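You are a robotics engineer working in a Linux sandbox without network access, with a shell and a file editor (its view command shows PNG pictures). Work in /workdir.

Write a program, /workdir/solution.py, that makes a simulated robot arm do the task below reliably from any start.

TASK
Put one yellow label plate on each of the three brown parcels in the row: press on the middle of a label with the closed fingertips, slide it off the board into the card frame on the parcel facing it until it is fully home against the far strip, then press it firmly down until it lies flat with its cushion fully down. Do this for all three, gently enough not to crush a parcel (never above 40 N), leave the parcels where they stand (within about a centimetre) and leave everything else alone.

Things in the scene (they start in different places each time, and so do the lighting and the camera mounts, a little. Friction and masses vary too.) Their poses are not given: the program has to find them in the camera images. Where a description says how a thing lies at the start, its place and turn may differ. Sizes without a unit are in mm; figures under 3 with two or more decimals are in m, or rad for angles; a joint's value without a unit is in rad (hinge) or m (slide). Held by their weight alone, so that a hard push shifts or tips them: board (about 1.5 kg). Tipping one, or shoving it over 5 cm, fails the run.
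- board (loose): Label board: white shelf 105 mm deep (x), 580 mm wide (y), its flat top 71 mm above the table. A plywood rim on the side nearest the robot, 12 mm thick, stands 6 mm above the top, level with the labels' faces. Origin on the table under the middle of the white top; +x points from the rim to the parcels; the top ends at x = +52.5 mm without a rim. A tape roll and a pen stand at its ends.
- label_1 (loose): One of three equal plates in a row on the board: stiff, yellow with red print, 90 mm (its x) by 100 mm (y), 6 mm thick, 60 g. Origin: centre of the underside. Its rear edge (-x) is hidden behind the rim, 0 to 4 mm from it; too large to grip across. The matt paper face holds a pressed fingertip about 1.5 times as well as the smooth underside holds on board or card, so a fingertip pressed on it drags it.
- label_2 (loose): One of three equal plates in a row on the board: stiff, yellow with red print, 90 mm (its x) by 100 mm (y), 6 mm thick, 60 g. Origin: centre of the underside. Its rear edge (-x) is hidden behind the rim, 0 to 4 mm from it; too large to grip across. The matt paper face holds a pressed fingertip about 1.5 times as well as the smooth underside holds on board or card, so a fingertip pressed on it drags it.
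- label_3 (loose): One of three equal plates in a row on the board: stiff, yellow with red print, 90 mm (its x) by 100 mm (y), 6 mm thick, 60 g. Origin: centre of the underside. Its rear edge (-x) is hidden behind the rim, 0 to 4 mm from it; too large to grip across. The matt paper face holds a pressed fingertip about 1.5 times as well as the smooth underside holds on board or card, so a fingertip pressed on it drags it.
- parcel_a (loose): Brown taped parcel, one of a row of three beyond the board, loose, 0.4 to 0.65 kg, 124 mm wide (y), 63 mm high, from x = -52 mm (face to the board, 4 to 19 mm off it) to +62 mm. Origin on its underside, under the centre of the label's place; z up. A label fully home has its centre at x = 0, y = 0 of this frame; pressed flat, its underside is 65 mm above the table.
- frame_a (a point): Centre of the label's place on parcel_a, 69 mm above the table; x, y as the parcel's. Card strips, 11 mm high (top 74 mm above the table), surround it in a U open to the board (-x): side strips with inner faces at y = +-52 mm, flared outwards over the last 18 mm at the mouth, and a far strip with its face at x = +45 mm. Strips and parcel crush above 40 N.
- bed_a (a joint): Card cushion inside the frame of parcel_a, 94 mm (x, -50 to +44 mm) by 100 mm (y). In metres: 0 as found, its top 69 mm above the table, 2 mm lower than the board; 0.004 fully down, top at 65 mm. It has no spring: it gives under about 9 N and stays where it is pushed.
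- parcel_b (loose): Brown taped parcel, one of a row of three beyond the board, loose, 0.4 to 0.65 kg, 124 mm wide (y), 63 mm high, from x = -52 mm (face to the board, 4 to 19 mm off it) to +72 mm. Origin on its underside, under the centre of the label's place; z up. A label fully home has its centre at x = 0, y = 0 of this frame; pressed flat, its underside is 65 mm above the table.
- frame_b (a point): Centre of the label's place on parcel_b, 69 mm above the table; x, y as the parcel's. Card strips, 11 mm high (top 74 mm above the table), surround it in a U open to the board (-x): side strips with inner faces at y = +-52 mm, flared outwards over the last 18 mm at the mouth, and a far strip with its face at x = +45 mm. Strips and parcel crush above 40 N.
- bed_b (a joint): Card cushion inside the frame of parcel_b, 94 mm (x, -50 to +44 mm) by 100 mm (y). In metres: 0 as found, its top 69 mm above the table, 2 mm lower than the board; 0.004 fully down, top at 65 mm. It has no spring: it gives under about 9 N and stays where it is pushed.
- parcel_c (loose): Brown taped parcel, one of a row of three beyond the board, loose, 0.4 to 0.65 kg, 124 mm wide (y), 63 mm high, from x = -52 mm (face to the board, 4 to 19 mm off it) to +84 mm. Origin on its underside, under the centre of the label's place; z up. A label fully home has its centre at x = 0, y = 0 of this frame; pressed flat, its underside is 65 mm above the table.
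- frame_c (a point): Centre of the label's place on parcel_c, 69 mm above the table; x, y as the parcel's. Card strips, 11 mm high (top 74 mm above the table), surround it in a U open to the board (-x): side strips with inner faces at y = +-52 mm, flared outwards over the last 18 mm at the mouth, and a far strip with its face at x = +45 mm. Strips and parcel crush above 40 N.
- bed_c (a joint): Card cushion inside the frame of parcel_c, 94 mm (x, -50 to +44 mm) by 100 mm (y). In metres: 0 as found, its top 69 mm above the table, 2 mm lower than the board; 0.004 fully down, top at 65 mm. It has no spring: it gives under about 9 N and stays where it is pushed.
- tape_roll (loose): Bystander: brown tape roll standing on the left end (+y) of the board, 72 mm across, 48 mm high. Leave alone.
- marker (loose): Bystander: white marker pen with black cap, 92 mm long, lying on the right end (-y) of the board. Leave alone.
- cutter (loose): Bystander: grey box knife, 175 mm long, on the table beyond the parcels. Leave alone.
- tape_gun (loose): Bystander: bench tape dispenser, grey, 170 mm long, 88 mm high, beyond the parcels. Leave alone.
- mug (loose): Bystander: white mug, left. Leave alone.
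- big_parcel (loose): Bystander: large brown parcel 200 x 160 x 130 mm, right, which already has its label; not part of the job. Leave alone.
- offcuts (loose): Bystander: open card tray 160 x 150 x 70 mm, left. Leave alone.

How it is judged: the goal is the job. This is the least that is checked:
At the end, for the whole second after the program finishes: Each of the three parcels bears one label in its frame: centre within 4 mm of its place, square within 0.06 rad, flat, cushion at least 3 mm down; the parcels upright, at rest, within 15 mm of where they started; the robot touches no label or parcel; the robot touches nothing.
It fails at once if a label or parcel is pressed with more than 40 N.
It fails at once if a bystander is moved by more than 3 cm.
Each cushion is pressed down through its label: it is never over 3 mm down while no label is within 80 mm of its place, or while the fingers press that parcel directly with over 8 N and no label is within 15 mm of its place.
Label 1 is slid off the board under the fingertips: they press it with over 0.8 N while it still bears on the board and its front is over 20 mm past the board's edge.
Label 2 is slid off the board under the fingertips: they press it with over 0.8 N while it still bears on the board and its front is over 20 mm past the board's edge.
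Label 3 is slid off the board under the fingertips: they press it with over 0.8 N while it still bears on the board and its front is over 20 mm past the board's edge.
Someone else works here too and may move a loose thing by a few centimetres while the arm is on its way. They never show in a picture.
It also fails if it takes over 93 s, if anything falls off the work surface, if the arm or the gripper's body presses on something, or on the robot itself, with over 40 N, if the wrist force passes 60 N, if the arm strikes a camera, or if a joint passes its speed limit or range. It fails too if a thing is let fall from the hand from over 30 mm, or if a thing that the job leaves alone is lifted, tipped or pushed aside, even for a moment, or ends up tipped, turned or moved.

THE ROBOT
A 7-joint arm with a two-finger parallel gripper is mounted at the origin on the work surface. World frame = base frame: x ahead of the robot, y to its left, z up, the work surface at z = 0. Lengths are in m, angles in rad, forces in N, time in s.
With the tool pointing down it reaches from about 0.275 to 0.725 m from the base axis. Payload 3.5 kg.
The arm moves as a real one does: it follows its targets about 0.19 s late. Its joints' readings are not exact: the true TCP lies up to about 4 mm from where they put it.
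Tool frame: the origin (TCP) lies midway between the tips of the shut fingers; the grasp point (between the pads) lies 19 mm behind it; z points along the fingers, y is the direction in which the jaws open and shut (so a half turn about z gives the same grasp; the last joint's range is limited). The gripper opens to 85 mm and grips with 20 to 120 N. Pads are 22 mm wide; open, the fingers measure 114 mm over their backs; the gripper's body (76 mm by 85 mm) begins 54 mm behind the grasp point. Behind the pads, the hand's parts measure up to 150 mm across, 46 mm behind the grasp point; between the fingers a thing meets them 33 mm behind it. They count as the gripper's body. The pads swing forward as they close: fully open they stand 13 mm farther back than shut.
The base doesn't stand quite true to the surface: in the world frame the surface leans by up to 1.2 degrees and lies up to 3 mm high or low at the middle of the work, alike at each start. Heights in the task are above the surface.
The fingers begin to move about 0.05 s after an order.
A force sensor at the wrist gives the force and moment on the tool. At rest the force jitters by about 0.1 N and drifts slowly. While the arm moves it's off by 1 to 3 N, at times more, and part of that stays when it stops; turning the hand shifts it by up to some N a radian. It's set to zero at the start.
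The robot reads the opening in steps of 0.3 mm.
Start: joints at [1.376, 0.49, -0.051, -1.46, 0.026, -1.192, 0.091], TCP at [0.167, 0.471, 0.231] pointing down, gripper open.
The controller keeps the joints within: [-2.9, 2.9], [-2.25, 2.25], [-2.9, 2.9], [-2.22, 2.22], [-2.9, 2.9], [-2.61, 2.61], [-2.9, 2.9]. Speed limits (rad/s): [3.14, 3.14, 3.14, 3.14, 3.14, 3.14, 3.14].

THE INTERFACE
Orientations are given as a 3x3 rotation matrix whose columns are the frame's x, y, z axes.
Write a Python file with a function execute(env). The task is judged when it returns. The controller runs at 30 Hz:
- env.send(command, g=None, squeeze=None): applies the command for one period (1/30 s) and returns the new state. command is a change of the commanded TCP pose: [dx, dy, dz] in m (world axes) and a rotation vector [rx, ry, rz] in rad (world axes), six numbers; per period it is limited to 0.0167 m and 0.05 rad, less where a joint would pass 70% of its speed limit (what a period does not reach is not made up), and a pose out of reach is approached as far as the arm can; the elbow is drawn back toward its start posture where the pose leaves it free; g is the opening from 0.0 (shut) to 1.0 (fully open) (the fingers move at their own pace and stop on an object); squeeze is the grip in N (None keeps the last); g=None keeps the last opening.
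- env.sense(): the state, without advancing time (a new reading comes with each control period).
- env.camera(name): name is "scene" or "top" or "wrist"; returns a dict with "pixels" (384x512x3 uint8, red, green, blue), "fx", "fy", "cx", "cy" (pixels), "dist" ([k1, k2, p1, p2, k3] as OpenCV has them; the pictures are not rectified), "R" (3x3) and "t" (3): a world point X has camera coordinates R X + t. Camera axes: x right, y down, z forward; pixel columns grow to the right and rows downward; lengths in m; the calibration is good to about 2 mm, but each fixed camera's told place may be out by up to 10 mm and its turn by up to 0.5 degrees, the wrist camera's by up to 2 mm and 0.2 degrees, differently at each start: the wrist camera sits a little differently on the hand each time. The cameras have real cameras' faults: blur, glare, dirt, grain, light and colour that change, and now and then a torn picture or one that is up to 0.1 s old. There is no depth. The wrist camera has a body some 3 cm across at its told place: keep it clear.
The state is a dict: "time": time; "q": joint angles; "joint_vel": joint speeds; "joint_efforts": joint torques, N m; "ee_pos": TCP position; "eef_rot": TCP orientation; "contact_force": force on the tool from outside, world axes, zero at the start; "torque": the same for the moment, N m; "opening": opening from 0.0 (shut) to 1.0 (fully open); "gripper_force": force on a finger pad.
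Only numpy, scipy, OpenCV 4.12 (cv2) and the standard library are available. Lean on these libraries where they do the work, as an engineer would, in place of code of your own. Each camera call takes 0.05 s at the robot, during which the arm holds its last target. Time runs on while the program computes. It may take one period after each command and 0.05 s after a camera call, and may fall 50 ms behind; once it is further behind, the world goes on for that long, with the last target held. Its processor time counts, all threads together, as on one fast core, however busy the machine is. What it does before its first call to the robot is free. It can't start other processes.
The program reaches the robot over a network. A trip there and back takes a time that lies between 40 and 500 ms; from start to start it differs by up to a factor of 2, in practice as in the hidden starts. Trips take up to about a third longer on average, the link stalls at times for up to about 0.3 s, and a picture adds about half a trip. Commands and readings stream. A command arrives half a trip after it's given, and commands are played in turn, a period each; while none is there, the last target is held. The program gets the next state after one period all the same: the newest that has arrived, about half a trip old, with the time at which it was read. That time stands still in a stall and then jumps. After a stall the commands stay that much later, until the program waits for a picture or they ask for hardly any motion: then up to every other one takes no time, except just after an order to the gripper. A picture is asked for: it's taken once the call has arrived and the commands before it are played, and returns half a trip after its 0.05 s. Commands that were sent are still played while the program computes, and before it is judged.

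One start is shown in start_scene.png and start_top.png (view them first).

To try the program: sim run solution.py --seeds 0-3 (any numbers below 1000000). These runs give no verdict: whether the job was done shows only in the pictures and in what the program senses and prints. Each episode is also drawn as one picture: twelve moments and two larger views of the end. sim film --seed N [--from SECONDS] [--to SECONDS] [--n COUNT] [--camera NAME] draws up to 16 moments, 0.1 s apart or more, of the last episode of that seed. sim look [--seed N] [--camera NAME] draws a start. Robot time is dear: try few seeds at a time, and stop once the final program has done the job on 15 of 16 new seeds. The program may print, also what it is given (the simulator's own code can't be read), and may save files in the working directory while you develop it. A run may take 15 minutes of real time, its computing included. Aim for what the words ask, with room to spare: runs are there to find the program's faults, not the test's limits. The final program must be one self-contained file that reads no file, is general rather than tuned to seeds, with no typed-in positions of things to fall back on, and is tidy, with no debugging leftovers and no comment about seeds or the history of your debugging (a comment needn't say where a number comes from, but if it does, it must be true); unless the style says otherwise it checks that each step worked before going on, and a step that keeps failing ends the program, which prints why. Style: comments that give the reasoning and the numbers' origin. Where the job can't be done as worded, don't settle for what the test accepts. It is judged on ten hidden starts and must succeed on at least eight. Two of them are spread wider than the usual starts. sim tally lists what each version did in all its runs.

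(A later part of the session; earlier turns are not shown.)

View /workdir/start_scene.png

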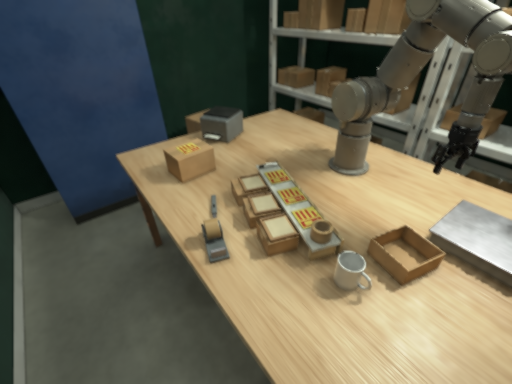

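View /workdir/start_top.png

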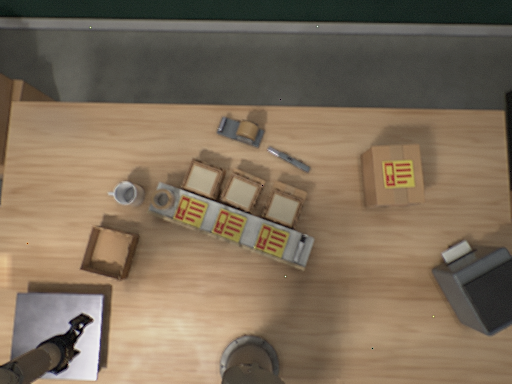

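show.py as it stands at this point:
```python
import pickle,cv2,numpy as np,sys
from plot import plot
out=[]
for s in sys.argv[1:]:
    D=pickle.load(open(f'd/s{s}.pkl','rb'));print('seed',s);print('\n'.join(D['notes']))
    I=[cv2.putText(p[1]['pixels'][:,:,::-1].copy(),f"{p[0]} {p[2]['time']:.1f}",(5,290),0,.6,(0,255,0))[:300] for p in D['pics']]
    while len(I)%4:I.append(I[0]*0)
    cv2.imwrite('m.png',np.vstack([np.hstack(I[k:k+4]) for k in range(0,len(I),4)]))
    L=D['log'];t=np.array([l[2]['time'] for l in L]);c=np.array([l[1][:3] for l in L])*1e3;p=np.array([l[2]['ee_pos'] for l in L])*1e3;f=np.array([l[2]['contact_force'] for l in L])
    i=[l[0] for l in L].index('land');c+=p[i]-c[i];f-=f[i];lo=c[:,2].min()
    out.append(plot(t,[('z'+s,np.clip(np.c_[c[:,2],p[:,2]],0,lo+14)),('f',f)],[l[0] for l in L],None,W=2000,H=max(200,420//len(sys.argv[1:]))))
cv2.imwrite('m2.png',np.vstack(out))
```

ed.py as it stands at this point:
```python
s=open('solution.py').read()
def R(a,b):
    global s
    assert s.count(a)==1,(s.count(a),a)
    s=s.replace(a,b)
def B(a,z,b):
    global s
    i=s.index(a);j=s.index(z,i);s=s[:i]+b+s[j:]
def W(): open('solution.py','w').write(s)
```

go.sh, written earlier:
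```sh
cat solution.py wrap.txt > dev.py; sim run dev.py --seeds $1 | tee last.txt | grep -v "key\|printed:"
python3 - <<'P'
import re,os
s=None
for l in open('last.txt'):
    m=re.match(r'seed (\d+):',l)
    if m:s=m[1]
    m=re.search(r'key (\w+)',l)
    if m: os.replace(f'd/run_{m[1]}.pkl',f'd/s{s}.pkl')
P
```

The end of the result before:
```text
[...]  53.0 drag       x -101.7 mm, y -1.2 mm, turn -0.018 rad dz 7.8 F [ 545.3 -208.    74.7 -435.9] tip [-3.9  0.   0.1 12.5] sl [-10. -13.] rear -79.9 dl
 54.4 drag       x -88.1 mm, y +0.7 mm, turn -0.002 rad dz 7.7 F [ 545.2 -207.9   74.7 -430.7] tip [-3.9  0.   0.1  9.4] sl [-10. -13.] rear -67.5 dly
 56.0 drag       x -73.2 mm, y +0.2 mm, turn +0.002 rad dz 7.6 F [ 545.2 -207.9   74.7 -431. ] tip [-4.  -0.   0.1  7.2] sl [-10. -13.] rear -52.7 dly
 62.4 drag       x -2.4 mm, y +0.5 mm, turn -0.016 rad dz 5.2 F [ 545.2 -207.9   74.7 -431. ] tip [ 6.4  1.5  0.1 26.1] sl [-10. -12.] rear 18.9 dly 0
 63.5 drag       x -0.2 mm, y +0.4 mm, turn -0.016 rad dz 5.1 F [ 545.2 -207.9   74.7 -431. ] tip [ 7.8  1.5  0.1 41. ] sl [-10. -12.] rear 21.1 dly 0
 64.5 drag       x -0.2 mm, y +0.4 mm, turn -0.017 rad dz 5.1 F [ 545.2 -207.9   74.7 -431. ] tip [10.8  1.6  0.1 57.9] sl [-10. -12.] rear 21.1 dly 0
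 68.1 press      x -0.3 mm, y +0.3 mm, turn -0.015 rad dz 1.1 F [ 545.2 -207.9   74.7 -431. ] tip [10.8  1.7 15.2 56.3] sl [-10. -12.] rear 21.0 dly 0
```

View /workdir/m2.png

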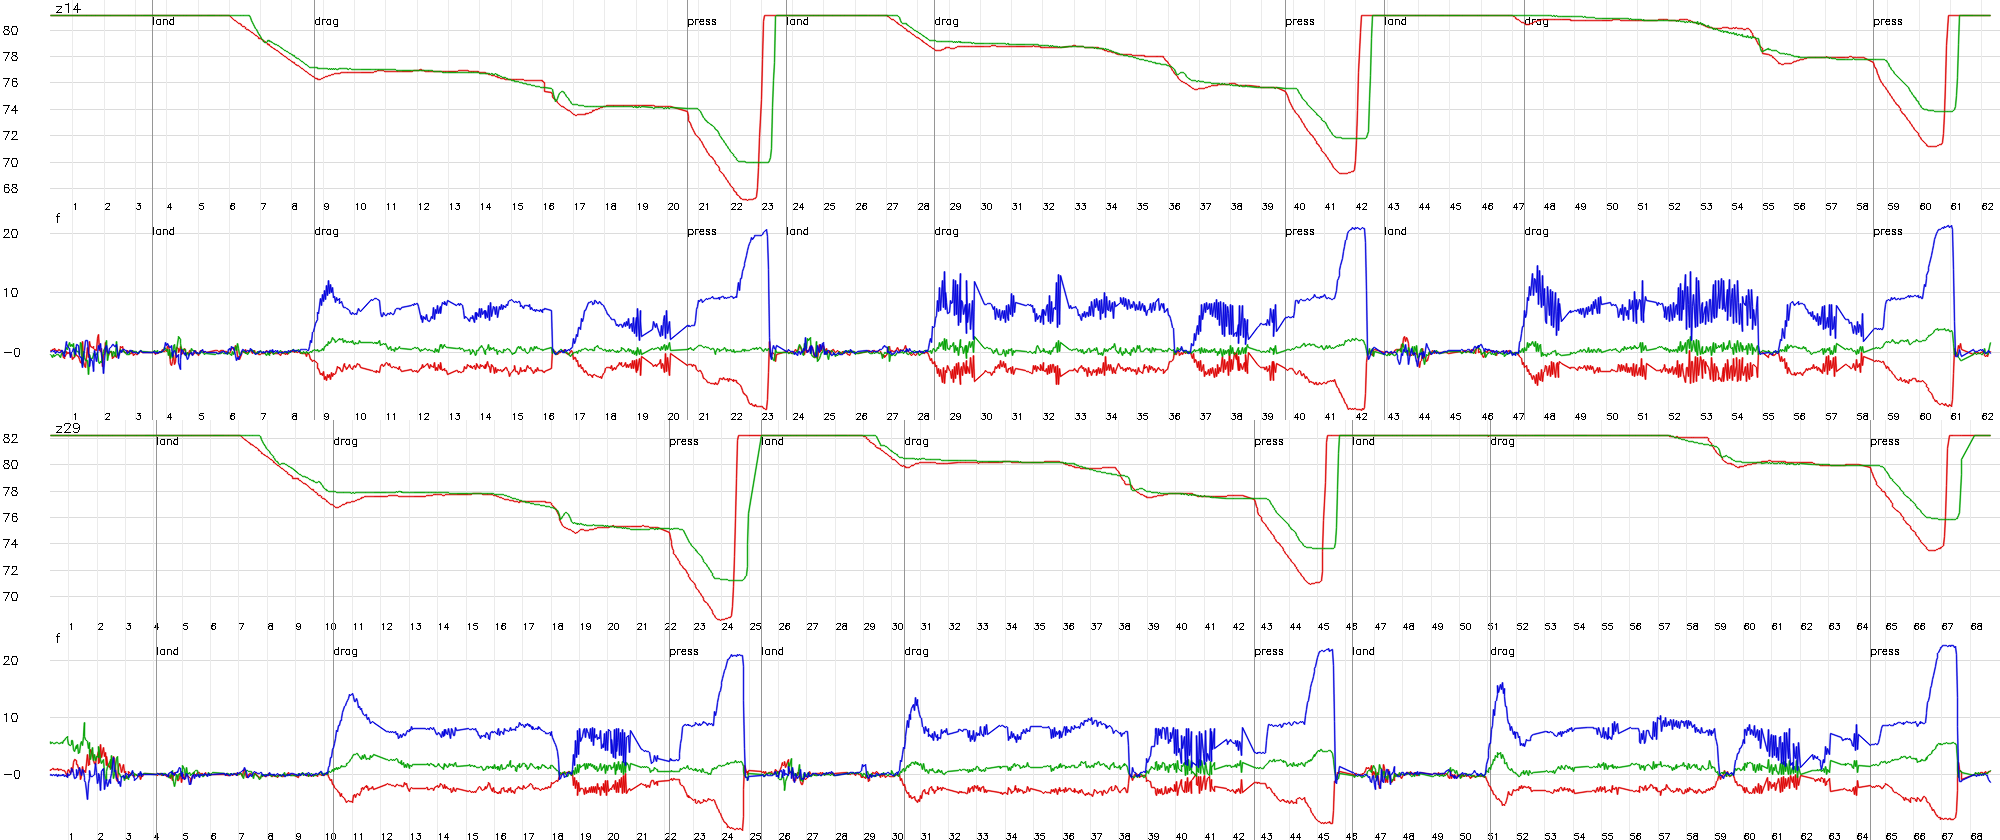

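```bash
cd /workdir; sed -n '20,55p;175,225p;305,700p' solution.py; awk 'length>100{print FILENAME": "FNR}' solution.py
```

```bash
cd /workdir; cp wrap.txt wrap0.txt; cat >> wrap.txt <<'E'
_fr=find_row
def find_row(a): return [p+d for p,d in zip(_fr(a),np.array([[.03,-.03,0,.05],[.035,.02,0,-.08],[-.035,-.025,0,.08]]))]
_th=Placing.thread;_n=[0]
def _t(s):
    _th(s);_n[0]+=1
    if _n[0]==1: raise StepFailed('injected')
Placing.thread=_t
E
bash go.sh 8; cp wrap0.txt wrap.txt; python3 show.py 8 | cut -c1-150
```

```text

# From the task's description.
TIME_LIMIT = 93.0
LABEL_TOP = 77 * MM         # board 71 + plate 6
LABEL_HALF = 45 * MM        # half its length, in the direction of the slide
LABEL_SIDE = 50 * MM        # half its width
LABEL_TO_EDGE = 58 * MM     # board 105 - half a label 45 - mean gap at the rim 2
LABEL_TO_PLACE = 122 * MM   # 58 + mean gap to the parcel 12 + parcel's face to the place 52
STEP_DOWN = 2 * MM          # from the board to the cushion as found
CUSHION_BELOW = 8 * MM      # from the face of a label on the board to that cushion
CUSHION_TRAVEL = 4 * MM
MOUTH = -52 * MM            # along the frame's x: where the side strips begin
THROAT = -34 * MM           # and where their flare ends, leaving 2 mm of play a side

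# Appearance, measured in rectified wrist pictures: boxes (x0, x1, y0, y1) in mm, painted in
# this order.  1 is red or brown, 0 is yellow or pale.
LABEL_PRINT = [((-45, 45, -50, 50), 0), ((-40, 40, 15, 45), 1), ((-0.7, 29.3, 20, 40), 0),
               ((-25, 0, 28, 32), 0), ((-28.2, -24.2, 21, 39), 0), ((25.8, 35.8, -41, 9), 1),
               ((7.8, 17.8, -41, 9), 1), ((-12.2, -2.2, -41, 9), 1), ((-32.6, -22.6, -25, 9), 1)]
PATCH = (-43, 37, -43, 43)  # the pale patch on a cushion, in the frame's axes
CUSHION_PRINT = [((-50, 44, -50, 50), 1), (PATCH, 0)]

# The tips hold 1.5 times as well as the underside, so they drag a 0.6 N label from 1.2 N on;
# the cushion gives at 9 N.  On the cushion the slide aims midway.  While the board bears the
# label it can press harder, which seats the pads better.
CUSHION_FORCE = 5.0
BOARD_FORCE = 7.0
TOUCH_FORCE = 1.5           # below this the tips count as off the label
PRESS_FORCE = 18.0          # twice what the cushion takes, under half of what crushes
SLIDE_SPEED = 21 * MM       # a slope of 1% then changes the force by about 1 N
GLIDE_SINK = 1.7 * MM       # speeds in a landing: the sink during one delay makes about 10 N
GLIDE_SPEED = 5 * MM


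class StepFailed(Exception):
    """A step's check did not pass; the message says why."""
        """The pose of a label near around; its apparent size can give its height as well."""
        matches = self.search(LABEL, around, reach, 0.36)
        if not matches:
            raise StepFailed("no label is in sight where one should be")
        pose = self.align_print(matches[0][1], cv2.MOTION_EUCLIDEAN)
        return self.align_print(pose, cv2.MOTION_AFFINE) if with_height else pose

    def trace_print(self, pose, motion, points):
        """Where points (x, y) of a label's print appear in the level plane through pose."""
        pitch = 0.8 * MM  # about a pixel of the wrist camera at close range
        model = LABEL.draw(pitch)
        view, seen = self.plan(LABEL.channel, pose, LABEL.half + 8 * MM, pitch)
        # Glare fades the print in places: stretch the contrast within windows of 4 cm.
        window = (51, 51)
        view = np.where(seen, view, np.median(view))
        low, high = (cv2.blur(extreme(cv2.blur(view, (5, 5)), np.ones(window)), window)
                     for extreme in (cv2.erode, cv2.dilate))
        view = (view - low) / np.maximum(high - low, 0.05)
        model_middle, view_middle = (np.array(a.shape[::-1]) // 2 for a in (model, view))
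        warp = np.eye(3 if motion == cv2.MOTION_HOMOGRAPHY else 2, 3, dtype=np.float32)
        warp[:2, 2] = view_middle - model_middle
        try:
            score, warp = cv2.findTransformECC(
                model, view, warp, motion,
                (cv2.TERM_CRITERIA_COUNT | cv2.TERM_CRITERIA_EPS, 25, 1e-5), seen, 5)
        except cv2.error:  # its way of saying that the fit diverged
            score = 0.0
        if not score > 0.7:
            raise StepFailed(f"the label's print matches the picture poorly ({score:.2f})")
        warp = np.vstack([warp, (0, 0, 1)])[:3]
        pixels = cv2.perspectiveTransform(np.array([points]) / pitch + model_middle, warp)[0]
        return (pixels - view_middle) * pitch

    def align_print(self, pose, motion):
        # Turn and scale are taken across the label, since the fingers hide part of its length.
        centre, side = self.trace_print(pose, motion, [(0, 0), (0, LABEL_SIDE)])
        across = (side - centre) / LABEL_SIDE
        pose = shifted(pose, *centre, yaw=np.arctan2(-across[0], across[1]))
        pose[:3] = self.eye + (pose[:3] - self.eye) / np.hypot(*across)
        return pose

    def label_slope(self, pose):
        """The rise (dz/dx, dz/dy) of the label at pose, from the perspective of its print."""
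        grid = np.array(list(itertools.product((-10, 15, 40), (-40, 0, 40), (0,)))) * MM
        traced = self.trace_print(pose, cv2.MOTION_HOMOGRAPHY, grid[:, :2])
        rays = np.array([shifted(pose, x, y)[:3] for x, y in traced]) @ self.R.T + self.t
        _, rotation, _ = cv2.solvePnP(grid, rays[:, :2] / rays[:, 2:], np.eye(3), None)
        normal = self.R.T @ cv2.Rodrigues(rotation)[0][:, 2]
        return -normal[:2] / normal[2]

    def find_frame(self, around, reach):
        score, row = max(rows, key=lambda entry: entry[0], default=(0, None))
        if score > 0.6:  # in top pictures labels score over 0.7, other things under 0.5
            return row
    raise StepFailed("neither fixed camera shows a row of three labels")


# -------------------------------------------------------------------- motion

class Arm:
    """Keeps the commanded pose, which the robot does not report, and the link's delay.

    The hand points down, with its x, the side that bears the camera, along the pose's yaw.
    """
    # The shut gripper as that camera sees it, with a margin, in mm in the fingertips' plane.
    OUTLINE = [(15, 13), (9, 22), (-12, 27), (-12, 60), (-130, 260)]

    def __init__(self, env):
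        self.env = env
        self.state = env.sense()
        self.goal = self.pose
        self.trips = []
        self.recent = deque([self.state], maxlen=4)  # the states of the last 0.1 s

    @property
    def pose(self):
        x_axis = np.asarray(self.state["eef_rot"])[:, 0]
        return np.r_[self.state["ee_pos"], np.arctan2(x_axis[1], x_axis[0])]

    @property
    def time(self):
        return self.state["time"]

    @property
    def stalled(self):
        return self.recent[0]["time"] == self.time

    @property
    def delay(self):
        """From a command to the reading of its effect: the arm's 0.19 s and one trip."""
        return 0.19 + np.clip(np.median(self.trips), 0.04, 0.7)

    def picture(self, camera):
        asked = self.env.sense()["time"]
        shot = self.env.camera(camera)
        self.state = self.env.sense()
        self.trips.append((self.time - asked - 0.05) / 1.5)  # a call takes 0.05 s + 1.5 trips
        return Picture(shot)

    def measure(self, read):
        """Apply read to a wrist picture; a torn or spoilt one is replaced, twice at most."""
        for tries_left in (2, 1, 0):
            picture = self.picture("wrist")
            picture.hide(self.goal, self.OUTLINE)
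            try:
                return read(picture)
            except StepFailed:
                if not tries_left:
                    raise

    def step(self, goal, rotation=0.0):
        d = goal - self.goal
        self.state = self.env.send(np.r_[d[:3], np.array([0, 0, d[3]]) + rotation], g=0.0)
        self.recent.append(self.state)
        self.goal = goal

    def move(self, goal, slope=None):
        """A straight minimum-jerk move, whose peak speed stays within a period's limits.

        Given a surface's slope, and starting at rest, it also sets the hand square to that.
        """
        start, d, tilt = self.goal, goal - self.goal, np.zeros(3)
        if slope is not None:
            tilt = np.cross(np.asarray(self.state["eef_rot"])[:, 2], np.r_[slope, -1])
        length = np.linalg.norm(d[:3])
        seconds = max(0.2, 2.7 * np.sqrt(length), length / 0.22, abs(d[3]) / 0.65)
        t = np.linspace(0, 1, int(seconds / DT) + 2)
        shares = t ** 3 * (10 - 15 * t + 6 * t * t)
        for share, increase in zip(shares[1:], np.diff(shares)):
            self.step(start + d * share, tilt * increase)

    def pause(self):
        """Hold for the arm's 0.19 s of lag and the 0.1 s by which a picture may be old."""
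        for _ in range(9):
            self.step(self.goal)

    def settle(self):
        """After a long move, hold until fresh readings show the hand at rest."""
        since, seen = self.time, []
        while self.time < since + 2.0:
            self.step(self.goal)
            seen.append((self.time, self.pose[:3]))
            earlier = [place for time, place in seen if time < self.time - 0.09]
            if (earlier and self.time > since + self.delay
                    and np.linalg.norm(self.pose[:3] - earlier[-1]) < 0.2 * MM):
                return


class Fingertip:
    """Holds a downward force with a position-controlled arm over a slow link.

    The force that is read now belongs to the height commanded one delay ago.  That height,
    corrected for the force error, is the one to command (a Smith predictor).  It does not
    wind up while readings are late, nor in a stall, when their time stands still.
    """
    SMOOTHING = 0.2  # s; calms the sensor's noise and leaves room for an error in the give

    def __init__(self, arm):
        """To be made at rest in free air, since every large move shifts the sensor's zero."""
        self.arm = arm
        for _ in range(arm.recent.maxlen):
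            arm.step(arm.goal)
        self.zero = np.mean([state["contact_force"][2] for state in arm.recent])
        self.times, self.trims = [arm.time], [0.0]

    @property
    def force(self):
        """The mean over 0.1 s, since a label on the card can stick and slip in quick turns."""
        return np.mean([state["contact_force"][2] for state in self.arm.recent]) - self.zero

    @property
    def give(self):
        """Per N: measured as about 0.09 mm at 0.5 m from the base and 0.15 mm at 0.7 m."""
        return (0.03 + 0.24 * self.arm.goal[:2] @ self.arm.goal[:2]) * MM

    def step(self, force, motion=0.0):
        """One period of the planned motion plus the correction toward force."""
        arm = self.arm
        if self.force > 30:
            raise StepFailed(f"the force rose to {self.force:.0f} N, too near the 40 N that crush")
        felt = np.interp(arm.time - arm.delay, self.times, self.trims)
        # Joint friction makes brief peaks; backing off for all of one would lose the label.
        wanted = felt + min(self.force - force, 4.0) * self.give
        change = (wanted - self.trims[-1]) * DT / self.SMOOTHING
        self.times.append(max(arm.time, self.times[-1] + 1e-4))
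        self.trims.append(self.trims[-1] + change)
        arm.step(shifted(arm.goal + motion, z=change))

    def glide_down(self, depth):
        """Sink along a shallow slope until the tips bear on something, by depth at most.

        Gliding forward, the joints already run the way they will in the slide.  After a landing
        straight down they would have to reverse, and their friction would jolt the force.
        """
        arm = self.arm
        lowest = arm.goal[2] - depth
        # A force read while the hand is still coming down from its last move is no touch.
        while self.force < TOUCH_FORCE or arm.pose[2] > lowest + depth + 2 * MM:
            if self.force > BOARD_FORCE:
                raise StepFailed("the fingertips met something higher than the label")
            if arm.goal[2] < lowest:
                raise StepFailed("the fingertips met no label")
            period = 0.0 if arm.stalled else DT  # do not go on blind
            arm.step(shifted(arm.goal, GLIDE_SPEED * period, z=-GLIDE_SINK * period))
        # Take back what was commanded during the delay beyond the sliding force.
        excess = GLIDE_SINK * arm.delay - BOARD_FORCE * self.give
        arm.step(shifted(arm.goal, GLIDE_SPEED * DT, z=max(excess, 0)))


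# ------------------------------------------------------------------- the job

class Surface:
    """What is learnt about the plane of the labels' faces, which leans with the table."""
    STEEPEST = 0.025  # the table's 1.2 degrees, and a little for the arm's own errors

    def __init__(self):
        self.height_error = None  # a label's height as touched minus its height as seen
        self.seen = []            # the labels' positions and slopes in the close pictures
        self.slopes = []
        self.ridden = []          # the tips' positions while they dragged a label on the board

    def slope(self):
        """Least squares over the heights; the seen slopes fill in where those are bunched."""
        weight = 0.005  # m^2: a slope is seen as well as two heights 10 cm apart would give it
        lhs, rhs = weight * np.eye(2), weight * np.median(self.slopes, axis=0)
        for points in filter(None, (self.seen, self.ridden)):
            p = np.array(points) - np.mean(points, axis=0)
            lhs, rhs = lhs + p[:, :2].T @ p[:, :2], rhs + p[:, :2].T @ p[:, 2]
        slope = np.linalg.solve(lhs, rhs)
        return slope / max(np.hypot(*slope) / self.STEEPEST, 1.0)

    def level(self, pose):
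        """The height at which the tips would ride at pose, going by their last 2 s of riding."""
        middle = np.mean(self.ridden[-60:], axis=0)
        return middle[2] + self.slope() @ (pose[:2] - middle[:2])


class Placing:
    """The steps that bring one label, whose pose is known roughly, into its frame."""

    def __init__(self, arm, surface, label):
        self.arm, self.surface, self.label = arm, surface, label.copy()
        if surface.seen:
            self.label[2] = surface.seen[-1][2]
        self.origin = self.label.copy()  # its place at the rim, which locates the board's edge
        self.frame = shifted(self.label, LABEL_TO_PLACE, z=-CUSHION_BELOW)
        self.sunk = 0.0                  # how much of sag() has been commanded
        self.touched = False
        self.tip = None

    @property
    def offset(self):
        """The label's pose in its frame: x, y and yaw are zero when it is home."""
        return relative(self.label, self.frame)

    @property
    def front(self):
        """The middle of the label's front edge, in the frame's axes."""
        return shifted(self.offset, LABEL_HALF)

    def past_edge(self, pose):
        """How far a pose lies beyond the board's edge."""
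        return relative(pose, self.origin)[0] - LABEL_TO_EDGE

    def rear_past_edge(self):
        """The same for the label's hindmost corner: at zero the label drops off the board."""
        return min(self.past_edge(shifted(self.label, -LABEL_HALF, y))
                   for y in (-LABEL_SIDE, LABEL_SIDE))

    def run(self):
        """Place the label, starting afresh from where it lies if a step fails."""
        for attempt in range(3):
            try:
                if attempt or not self.surface.seen:
                    self.survey()
                self.land()
                if self.past_edge(self.label) < 5 * MM:
                    self.thread()
                self.push_home()
                return self.press()
            except StepFailed as failure:
                if attempt == 2 or self.arm.time > TIME_LIMIT - 14:  # no try is shorter
                    raise
                print(f"Trying again: {failure}")
                self.arm.move(shifted(self.arm.goal, z=20 * MM))

    def survey(self):
        """Find the label and its height from 14 cm above, even if it has been moved a few cm."""
        arm = self.arm
        arm.move(shifted(self.label, z=140 * MM))
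        arm.settle()
        self.label = arm.measure(lambda picture: picture.find_label(self.label, 65 * MM, True))
        arm.goal = arm.pose  # at rest the two agree, but the very first reading was a few mm off

    def land(self):
        """Measure label and frame from close by, then set the tips on the label's middle."""
        def read(picture):
            self.label = picture.find_label(self.label, 55 * MM, with_height=True)
            if not self.touched:
                self.origin = self.label.copy()
                self.frame = shifted(self.label, LABEL_TO_PLACE, z=-CUSHION_BELOW)
                surface.slopes.append(picture.label_slope(self.label))
                surface.seen.append(self.origin[:3])
            self.read_frame(picture)

        arm, surface = self.arm, self.surface
        arm.move(shifted(self.label, -10 * MM, z=25 * MM))
        arm.settle()
        arm.measure(read)
        # A label at the rim is 112 mm or more from its place.  If this one is nearer, it has
        # been moved, and the frame tells better where the board's edge is.
        if not self.touched and self.offset[0] > -108 * MM:
            self.origin = shifted(self.frame, -LABEL_TO_PLACE, z=CUSHION_BELOW)
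        self.tip = Fingertip(arm)
        # The seen height may be 3 mm out, mostly by the camera's told place.  The first touch
        # shows by how much, and later glides can start lower.
        known = surface.height_error is not None
        error, margin = (surface.height_error, 1.7 * MM) if known else (0.0, 4.5 * MM)
        # The tips can only slip forward, so they are aimed 4 mm behind the centre.
        back = 4 * MM + margin * GLIDE_SPEED / GLIDE_SINK
        # The pads must lie flat: bearing on one corner, they would steer the label askew.
        # Only their leading edge is kept 0.15 mm up (0.007 of 22 mm), lest it dig in and chatter.
        slope = surface.slope() + turn(self.label[3]) @ (0.007, 0)
        arm.move(shifted(self.label, -back, z=error + margin), slope)
        self.tip.glide_down(margin + 6 * MM)
        self.touched = True
        surface.height_error = arm.pose[2] - self.label[2]
        self.label = shifted(self.label, GLIDE_SPEED * arm.delay)  # dragged before it was felt
        self.sunk = self.sag()

    def read_frame(self, picture):
        """Measure the frame, unless the label covers too much of the cushion."""
        if self.front[0] > -10 * MM:
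            return
        picture.hide(self.label, [(47, 52), (-47, 52)])
        # Once the label covers the patch's near edge, a search could not tell the frame's x.
        if self.front[0] < MOUTH + 4 * MM:
            self.frame = picture.find_frame(self.frame, 55 * MM)
        elif (frame := picture.fit_patch(self.frame)) is not None:
            self.frame = frame
        else:
            raise StepFailed("the frame is not where it was")

    def sag(self):
        """How far the commanded height must sink below its level on the board.

        As the tips pass the edge, the label's front tips onto the cushion and they go down
        about half the step (the table is from measured slides).  The rest comes as the rear
        drops, and 0.5 mm more: by about that much the arm springs up when the load is off it.
        """
        tipped = np.interp(self.past_edge(self.arm.goal) / MM, (3, 14, 22, 30, 45),
                           (0, 0.45, 0.72, 0.86, 1.05)) * MM
        return np.interp(self.rear_past_edge(), (0, 4 * MM), (tipped, STEP_DOWN + 0.5 * MM))

    def drag(self, *places):
        """Drag the label through places (x, y, yaw) in its frame, then see where it really is."""
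        arm, tip = self.arm, self.tip
        speed, acceleration, slip = GLIDE_SPEED, 80 * MM, 0.0
        for x, y, yaw in places:
            target = shifted(self.frame, x, y, yaw=yaw)
            beyond = abs(places[-1][0] - x)
            while True:
                d = (target - self.label) * (1, 1, 0, 1)
                left = max(np.hypot(*d[:2]), 0.1 * abs(d[3]))  # 0.01 rad counts as 1 mm
                if left < 0.3 * MM:
                    break
                # Go slowly when the tips are light, and from the drop on: they slip for one delay.
                speed = min(speed + acceleration * DT, np.sqrt(2 * acceleration * (left + beyond)),
                            np.interp(tip.force, (TOUCH_FORCE, 3.5), (GLIDE_SPEED, SLIDE_SPEED)),
                            np.interp(self.rear_past_edge(), (-6 * MM, -2 * MM),
                                      (SLIDE_SPEED, SLIDE_SPEED / 2)))
                motion = d * min(speed * DT / left, 1.0)
                self.label = self.label + motion
                motion[2] = min(self.sunk - self.sag(), 0.0)
                self.sunk -= motion[2]
                before, bearing = arm.pose, tip.force > TOUCH_FORCE
                on_cushion = bearing and self.rear_past_edge() > 0
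                tip.step(CUSHION_FORCE if on_cushion else BOARD_FORCE, motion)
                if not bearing:  # the label has stayed behind
                    missed = (arm.pose - before) * (1, 1, 0, 0)
                    self.label = self.label - missed
                    slip += np.hypot(*missed[:2])
                    if slip > 20 * MM:
                        raise StepFailed("the fingertips lost the label")
                elif self.past_edge(arm.pose) < 0:
                    self.surface.ridden.append(arm.pose[:3])
        # No regulating at rest: the joints stick, and the correction would come out at once later.
        arm.pause()
        arm.measure(self.follow)

    def follow(self, picture):
        """Measure the label under the tips, which give its height."""
        self.label[2] = self.arm.pose[2] - self.surface.height_error
        self.label = picture.find_label(self.label, 25 * MM)
        self.read_frame(picture)
        if np.hypot(*(self.arm.goal - self.label)[:2]) > 22 * MM:
            raise StepFailed("the fingertips slipped off the label's middle")

    def thread(self):
        """Bring the label's front through the mouth in three short, measured steps.

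        A corner that meets the flare is not guided in: it sticks, and the label pivots on it.
        """
        def lined_up(play):
            return abs(self.front[1]) < play and abs(self.front[3]) < 0.07

        for _ in range(3):
            # Sideways onto the axis, short of the mouth, where the play is about 7 mm.
            self.drag((MOUTH - 4 * MM - LABEL_HALF, 0, 0))
            if not lined_up(5 * MM):
                continue
            self.drag((THROAT - 9 * MM - LABEL_HALF, 0, 0))
            if not lined_up(4 * MM):
                continue
            # The label does not always follow a turn of the hand, so centre its front by a shift.
            yaw = self.offset[3]
            self.drag(*[(THROAT + x - LABEL_HALF, -LABEL_HALF * yaw, yaw)
                        for x in (-4 * MM, 6 * MM)])
            if lined_up(3 * MM) and self.front[0] > THROAT + 2.5 * MM:
                return
        raise StepFailed(f"the label will not enter the frame ({describe(self.offset)})")

    def push_home(self):
        """Slide the label to the far strip, and nudge it until it no longer follows the tips.

        The strip, not the camera, decides what is home; the tips slip before the parcel moves.
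        """
        places = [(self.offset[0] + 30 * MM, 0, 0)] if self.offset[0] < -40 * MM else []
        self.drag(*places, (1.5 * MM, 0, 0))
        for _ in range(4):
            before, y = self.offset[:2]
            self.drag((max(before + 3 * MM, 1.5 * MM), y, 0))
            x = self.offset[0]
            blocked = x - before < 0.6 * MM and self.tip.force > TOUCH_FORCE
            # The place is known to about 1 mm: at 3 mm beyond it the parcel is giving way.
            if (blocked and self.looks_home()) or x > 3 * MM:
                return
        raise StepFailed(f"the label stops short of home ({describe(self.offset)})")

    def looks_home(self):
        """Whether the picture agrees, within the frame's play and the camera's errors."""
        x, y, _, yaw = self.offset
        return x > -3 * MM and abs(y) < 3.5 * MM and abs(yaw) < 0.05

    def press(self):
        """Press until a firm force moves nothing more, let go, check; returns the depth."""
        arm, tip = self.arm, self.tip
```

```text
seed 8: ran (84.49 s, 0.12 s of it while the program computed)
  peaks (forces smoothed over 0.04 s; joint_speed as a share of its limit): {'wrist_N': 24.03, 'joint_speed': 0.27}
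    Trying again: injected
    Label 1 is home (x -1.0 mm, y -0.3 mm, turn -0.008 rad), pressed down 4.1 mm
    Label 2 is home (x -0.6 mm, y -0.2 mm, turn -0.012 rad), pressed down 4.1 mm
    Trying again: no empty frame is in sight where one should be
    Label 3 is home (x -0.6 mm, y -1.7 mm, turn -0.010 rad), pressed down 4.1 mm
seed 8 drawn, picture: /workdir/pics/film_21_8.png
1 run
seed 8
  4.0 survey     x -149.7 mm, y +38.8 mm, turn -0.067 rad dz 7.7 F [574.3  74.4  69.  110.2] tip [ 31.6 -36.5 144.5  65.4] sl 0 rear -133.9 dly 0.41 s
  9.1 land       x -116.9 mm, y -3.5 mm, turn -0.004 rad dz 8.0 F [540.2 105.1  70.4  48. ] tip [-10.1  -0.    1.4  -0.1] sl [-16. -18.] rear -101.1 d
 10.6 drag       x -101.2 mm, y -0.4 mm, turn -0.008 rad dz 7.7 F [540.2 105.2  70.4  48.3] tip [-8.4 -0.1  1.4  7.2] sl [-15. -18.] rear -85.7 dly 0.
 12.0 drag       x -88.6 mm, y +0.2 mm, turn -0.008 rad dz 7.6 F [540.2 105.2  70.4  47.9] tip [-7.7 -0.1  1.4 16.7] sl [-13. -17.] rear -73.1 dly 0.3
 13.4 drag       x -72.8 mm, y +0.4 mm, turn -0.010 rad dz 7.4 F [540.3 105.3  70.4  50.8] tip [-8.3 -0.1  1.4 15.4] sl [-11. -17.] rear -57.1 dly 0.3
 16.4 survey     x -72.8 mm, y +0.1 mm, turn -0.010 rad dz 6.5 F [540.3 105.3  70.4  50.8] tip [  0.    0.3 140.9  -0.1] sl [-11. -17.] rear -57.1 dly
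 20.4 land       x -71.0 mm, y +0.1 mm, turn -0.009 rad dz 7.3 F [540.3 105.3  70.4  49.3] tip [-6.1  0.2  1.5 -0.9] sl [-11. -17.] rear -55.4 dly 0.3
 22.6 drag       x -96.2 mm, y +0.3 mm, turn +0.004 rad dz 7.6 F [540.3 105.3  70.4  48.4] tip [-5.2  0.   1.5 -1. ] sl [-11. -17.] rear -80.8 dly 0.3
 23.7 drag       x -91.8 mm, y -1.1 mm, turn +0.002 rad dz 7.6 F [539.8 105.2  70.4  43.6] tip [-4.7  0.   1.5 -0.3] sl [-11. -17.] rear -76.5 dly 0.3
 25.3 drag       x -74.0 mm, y +0.6 mm, turn -0.008 rad dz 7.3 F [540.4 105.3  70.4  50.6] tip [-4.7 -0.   1.5  1.8] sl [-11. -17.] rear -58.2 dly 0.3
 31.8 drag       x -1.1 mm, y -0.1 mm, turn -0.004 rad dz 4.3 F [540.4 105.3  70.4  50.6] tip [5.6 0.  1.5 7.5] sl [-11. -17.] rear 14.7 dly 0.37 sc [
 32.7 drag       x -1.1 mm, y -0.0 mm, turn -0.006 rad dz 4.2 F [540.4 105.3  70.4  50.6] tip [ 8.8  0.1  1.5 13.2] sl [-11. -17.] rear 14.8 dly 0.37 
 36.2 press      x -1.0 mm, y -0.3 mm, turn -0.008 rad dz 0.3 F [540.4 105.3  70.4  50.6] tip [ 8.5  0.3 16.7 16. ] sl [-11. -17.] rear 14.8 dly 0.37 
 40.9 land       x -123.9 mm, y +6.4 mm, turn -0.046 rad dz 8.0 F [556.1 -41.5  72.1  81.8] tip [-5.5 -0.1  1.3 -0.1] sl [-12. -15.] rear -101.2 dly 0
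 42.8 drag       x -101.4 mm, y +0.6 mm, turn +0.002 rad dz 7.8 F [556.1 -41.3  72.1  77.9] tip [-3.4 -0.6  1.3 -0.5] sl [-12. -12.] rear -80.6 dly 0.
 44.1 drag       x -88.1 mm, y -0.2 mm, turn +0.000 rad dz 7.6 F [556.  -41.3  72.1  80.4] tip [-3.7 -0.5  1.3 -2. ] sl [-12. -12.] rear -67.4 dly 0.3
 45.6 drag       x -73.3 mm, y -0.0 mm, turn +0.001 rad dz 7.5 F [556.2 -41.3  72.1  80.3] tip [-3.7 -0.5  1.3 -2.3] sl [-11. -12.] rear -52.5 dly 0.3
 52.3 drag       x -0.6 mm, y -0.0 mm, turn -0.009 rad dz 4.3 F [556.2 -41.3  72.1  80.3] tip [ 7.  -1.2  1.3  7.7] sl [-11. -12.] rear 20.6 dly 0.37 
 53.2 drag       x -0.6 mm, y +0.0 mm, turn -0.010 rad dz 4.3 F [556.2 -41.3  72.1  80.3] tip [ 9.8 -1.3  1.3 16.3] sl [-11. -12.] rear 20.7 dly 0.37 
 56.8 press      x -0.6 mm, y -0.2 mm, turn -0.012 rad dz 0.4 F [556.2 -41.3  72.1  80.3] tip [ 9.8 -0.9 16.8 19.6] sl [-11. -12.] rear 20.9 dly 0.37 
 60.4 land       x -122.0 mm, y +0.0 mm, turn +0.000 rad dz 8.0 F [ 562.5 -187.4   74.3   45.3] tip [-46.4 -30.9  22.8  94.9] sl [ -9. -12.] rear -103
 63.0 survey     x -122.0 mm, y -0.7 mm, turn +0.001 rad dz 7.3 F [ 562.5 -187.4   74.3   45.3] tip [  0.4   0.6 140.9  -0.7] sl [ -9. -12.] rear -103
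 67.1 land       x -117.5 mm, y -6.0 mm, turn +0.010 rad dz 8.0 F [ 559.5 -183.1   74.    35.6] tip [-6.2 -0.3  1.1 -1.3] sl [-10. -12.] rear -101.1 d
 68.7 drag       x -100.8 mm, y +0.3 mm, turn -0.002 rad dz 7.7 F [ 559.5 -183.2   74.    33.8] tip [-4.8 -0.5  1.1  1.9] sl [-10. -12.] rear -85.0 dl
 70.0 drag       x -88.3 mm, y +1.2 mm, turn +0.000 rad dz 7.6 F [ 559.6 -183.1   74.    36.6] tip [-4.6 -0.5  1.1  0.4] sl [-10. -12.] rear -72.2 dly
 71.5 drag       x -73.3 mm, y +0.5 mm, turn +0.003 rad dz 7.4 F [ 559.9 -183.1   74.    36.4] tip [-4.8 -0.6  1.1 -0.9] sl [-10. -12.] rear -56.7 dly
 77.6 drag       x -0.5 mm, y -1.6 mm, turn -0.011 rad dz 4.5 F [ 559.9 -183.1   74.    36.4] tip [ 1.6 -2.5  1.1  9.4] sl [-10. -12.] rear 15.4 dly 0
 78.5 drag       x -0.5 mm, y -1.6 mm, turn -0.012 rad dz 4.5 F [ 559.9 -183.1   74.    36.4] tip [ 4.8 -2.6  1.1 20.3] sl [-10. -12.] rear 15.3 dly 0
 81.9 press      x -0.6 mm, y -1.7 mm, turn -0.010 rad dz 0.4 F [ 559.9 -183.1   74.    36.4] tip [ 4.9 -2.1 16.1 19.2] sl [-10. -12.] rear 15.3 dly 0
```

```bash
cd /workdir; python3 - <<'E'
from ed import *
R("# no try is shorter","# too late for another")
R("# m^2: a slope is seen as well as two heights 10 cm apart would give it","# m^2: the seen slope counts as much as two heights 10 cm apart")
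R("# at rest the two agree, but the very first reading was a few mm off","# they agree now; at the start the reading may be a few mm off")
W()
E
sed -n '697,760p' solution.py; sim run solution.py --seeds 1000-1003 | tee f1.txt; cp $(grep -o '/workdir.*_1000.png' f1.txt) m.png
```

View /workdir/m.png

```text

    def press(self):
        """Press until a firm force moves nothing more, let go, check; returns the depth."""
        arm, tip = self.arm, self.tip
        since = firm_since = arm.time
        bottom = arm.pose
        while arm.time < firm_since + 0.35:
            if arm.time > since + 10:
                raise StepFailed("the press never came to a firm stop")
            # While the cushion yields, 1 mm/s more saves time; at the bottom it adds about 4 N.
            yielding = tip.force < 0.6 * PRESS_FORCE and not arm.stalled
            tip.step(PRESS_FORCE, np.array([0, 0, -1 * MM * DT, 0]) * yielding)
            if tip.force < 0.8 * PRESS_FORCE or arm.pose[2] < bottom[2] - 0.15 * MM:
                firm_since, bottom = arm.time, arm.pose
        arm.move(shifted(arm.goal, z=18 * MM))
        arm.pause()
        self.label[2] = bottom[2] - self.surface.height_error
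        arm.measure(self.check_place)
        depth = self.surface.level(bottom) - STEP_DOWN - bottom[2]
        if depth < CUSHION_TRAVEL - 1 * MM:
            raise StepFailed(f"the cushion went down by only {depth / MM:.1f} mm")
        return depth

    def check_place(self, picture):
        self.label = picture.find_label(self.label, 15 * MM)
        if not self.looks_home():
            raise StepFailed(f"the pressed label is off its place ({describe(self.offset)})")


def execute(env):
    cv2.setNumThreads(1)  # the time of all threads counts
    arm, surface = Arm(env), Surface()
    try:
        for number, label in enumerate(find_row(arm), 1):
            job = Placing(arm, surface, label)
            depth = job.run()
            print(f"Label {number} is home ({describe(job.offset)}), "
                  f"pressed down {depth / MM:.1f} mm")
    except StepFailed as failure:
        print(f"Stopped: {failure}")
    arm.move(shifted(arm.goal, z=40 * MM))
seed 1000: ran (68.84 s)
  peaks (forces smoothed over 0.04 s; joint_speed as a share of its limit): {'wrist_N': 24.11, 'joint_speed': 0.28}
  printed:
    Label 1 is home (x -0.5 mm, y -0.2 mm, turn -0.010 rad), pressed down 4.1 mm
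    Label 2 is home (x -0.4 mm, y -0.1 mm, turn -0.007 rad), pressed down 4.2 mm
    Label 3 is home (x -0.5 mm, y -0.4 mm, turn -0.002 rad), pressed down 4.1 mm
seed 1001: ran (65.6 s, 0.05 s of it while the program computed)
  peaks (forces smoothed over 0.04 s; joint_speed as a share of its limit): {'wrist_N': 24.17, 'joint_speed': 0.27}
  printed:
    Label 1 is home (x -1.1 mm, y -0.3 mm, turn -0.002 rad), pressed down 4.2 mm
    Label 2 is home (x -0.9 mm, y -1.6 mm, turn -0.005 rad), pressed down 4.1 mm
    Label 3 is home (x -1.1 mm, y -1.3 mm, turn +0.001 rad), pressed down 4.1 mm
seed 1002: ran (66.05 s, 0.05 s of it while the program computed)
  peaks (forces smoothed over 0.04 s; joint_speed as a share of its limit): {'wrist_N': 24.86, 'joint_speed': 0.25}
  printed:
    Label 1 is home (x -1.1 mm, y -0.5 mm, turn -0.007 rad), pressed down 4.1 mm
    Label 2 is home (x -1.1 mm, y -1.0 mm, turn +0.000 rad), pressed down 4.2 mm
    Label 3 is home (x -1.2 mm, y -1.2 mm, turn +0.002 rad), pressed down 4.2 mm
seed 1003: ran (66.1 s, 0.05 s of it while the program computed)
  peaks (forces smoothed over 0.04 s; joint_speed as a share of its limit): {'wrist_N': 24.2, 'joint_speed': 0.26}
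  printed:
    Label 1 is home (x -0.7 mm, y -0.2 mm, turn -0.010 rad), pressed down 4.2 mm
    Label 2 is home (x -0.4 mm, y -0.2 mm, turn -0.011 rad), pressed down 4.1 mm
    Label 3 is home (x -0.4 mm, y -0.4 mm, turn -0.009 rad), pressed down 4.1 mm
seed 1000 drawn, picture: /workdir/pics/film_25_1000.png
seed 1001 drawn, picture: /workdir/pics/film_25_1001.png
seed 1002 drawn, picture: /workdir/pics/film_25_1002.png
seed 1003 drawn, picture: /workdir/pics/film_25_1003.png
4 run
```

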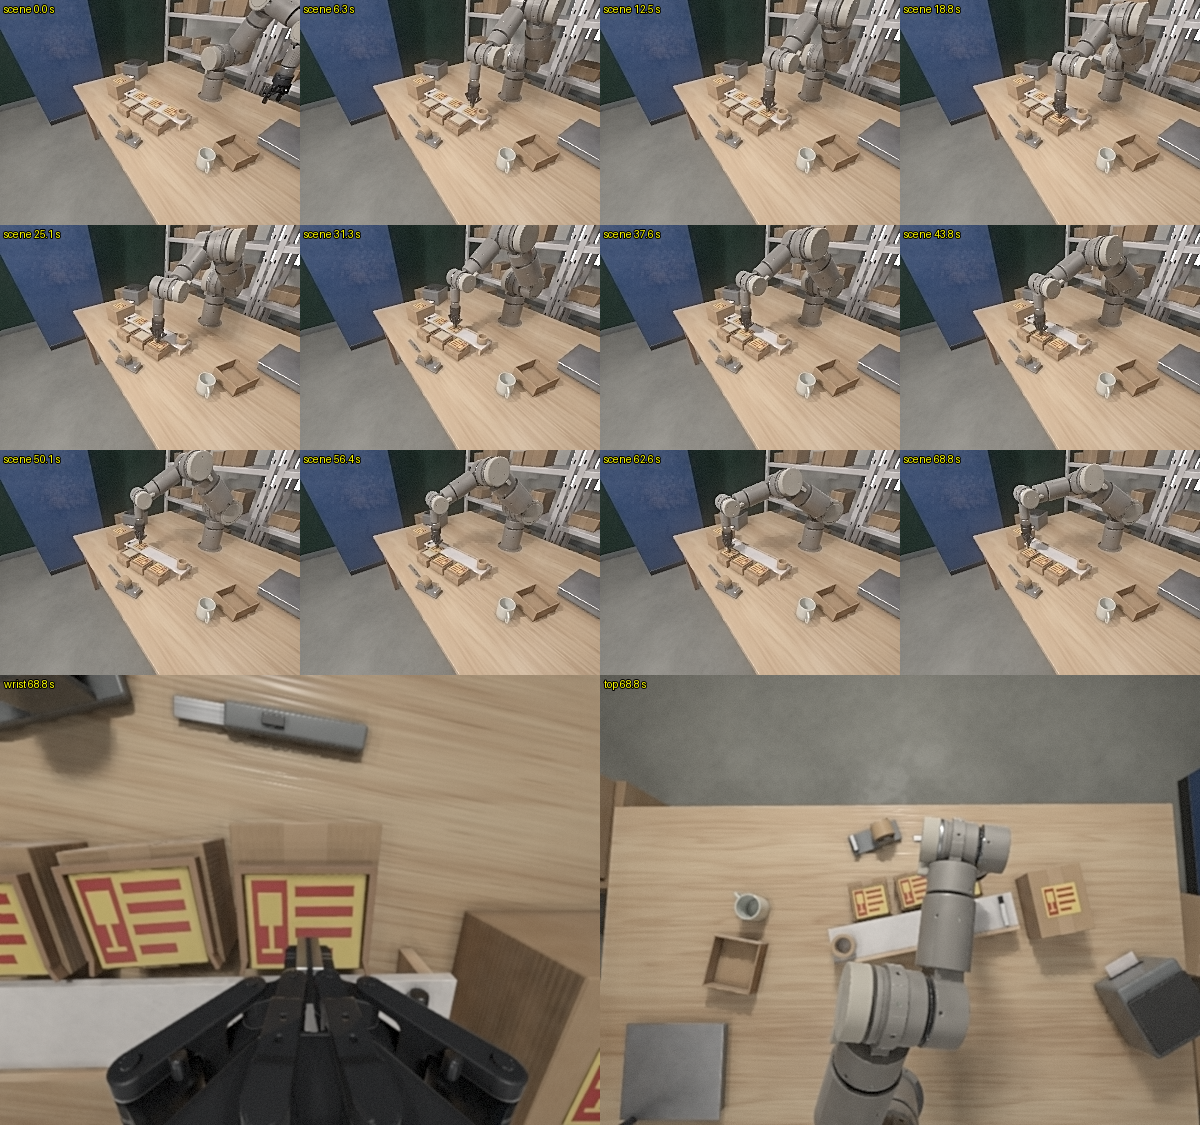

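```bash
cd /workdir; sim run solution.py --seeds 1004-1009 | tee f2.txt | grep -v "drawn\|printed"
```

```text
seed 1004: ran (63.84 s, 0.05 s of it while the program computed)
  peaks (forces smoothed over 0.04 s; joint_speed as a share of its limit): {'wrist_N': 24.21, 'joint_speed': 0.25}
    Label 1 is home (x -1.5 mm, y +0.0 mm, turn -0.001 rad), pressed down 4.0 mm
    Label 2 is home (x -1.4 mm, y -0.6 mm, turn -0.004 rad), pressed down 4.0 mm
    Label 3 is home (x -0.7 mm, y -1.6 mm, turn -0.016 rad), pressed down 4.0 mm
seed 1005: ran (70.48 s, 0.05 s of it while the program computed)
  peaks (forces smoothed over 0.04 s; joint_speed as a share of its limit): {'wrist_N': 24.68, 'joint_speed': 0.23}
    Label 1 is home (x -0.5 mm, y +0.2 mm, turn -0.008 rad), pressed down 4.3 mm
    Label 2 is home (x -0.6 mm, y +0.9 mm, turn -0.006 rad), pressed down 4.2 mm
    Label 3 is home (x -0.6 mm, y -0.2 mm, turn -0.007 rad), pressed down 4.2 mm
seed 1006: ran (64.44 s, 0.11 s of it while the program computed)
  peaks (forces smoothed over 0.04 s; joint_speed as a share of its limit): {'wrist_N': 24.32, 'joint_speed': 0.26}
    Label 1 is home (x -0.6 mm, y +0.1 mm, turn +0.005 rad), pressed down 4.3 mm
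    Label 2 is home (x -1.5 mm, y -0.4 mm, turn +0.014 rad), pressed down 4.2 mm
    Label 3 is home (x -0.3 mm, y -1.5 mm, turn -0.014 rad), pressed down 4.1 mm
seed 1007: ran (65.23 s, 0.05 s of it while the program computed)
  peaks (forces smoothed over 0.04 s; joint_speed as a share of its limit): {'wrist_N': 23.39, 'joint_speed': 0.28}
    Label 1 is home (x -0.7 mm, y +0.0 mm, turn -0.008 rad), pressed down 4.1 mm
    Label 2 is home (x -0.2 mm, y -0.7 mm, turn -0.010 rad), pressed down 4.1 mm
    Label 3 is home (x -0.4 mm, y -0.9 mm, turn -0.006 rad), pressed down 4.1 mm
seed 1008: ran (72.3 s)
  peaks (forces smoothed over 0.04 s; joint_speed as a share of its limit): {'wrist_N': 23.46, 'joint_speed': 0.28}
    Label 1 is home (x -0.9 mm, y -0.7 mm, turn -0.010 rad), pressed down 4.1 mm
    Label 2 is home (x -1.3 mm, y -0.1 mm, turn -0.033 rad), pressed down 4.1 mm
    Label 3 is home (x -0.6 mm, y -0.2 mm, turn -0.009 rad), pressed down 4.0 mm
seed 1009: ran (34.01 s, 0.05 s of it while the program computed)
  peaks (forces smoothed over 0.04 s; joint_speed as a share of its limit): {'wrist_N': 21.56, 'joint_speed': 0.29}
    Trying again: the label will not enter the frame (x -101.4 mm, y -1.2 mm, turn -0.081 rad)
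    Trying again: the label will not enter the frame (x -100.4 mm, y -0.8 mm, turn -0.084 rad)
    Stopped: the label will not enter the frame (x -100.4 mm, y -0.4 mm, turn -0.081 rad)
6 run
```

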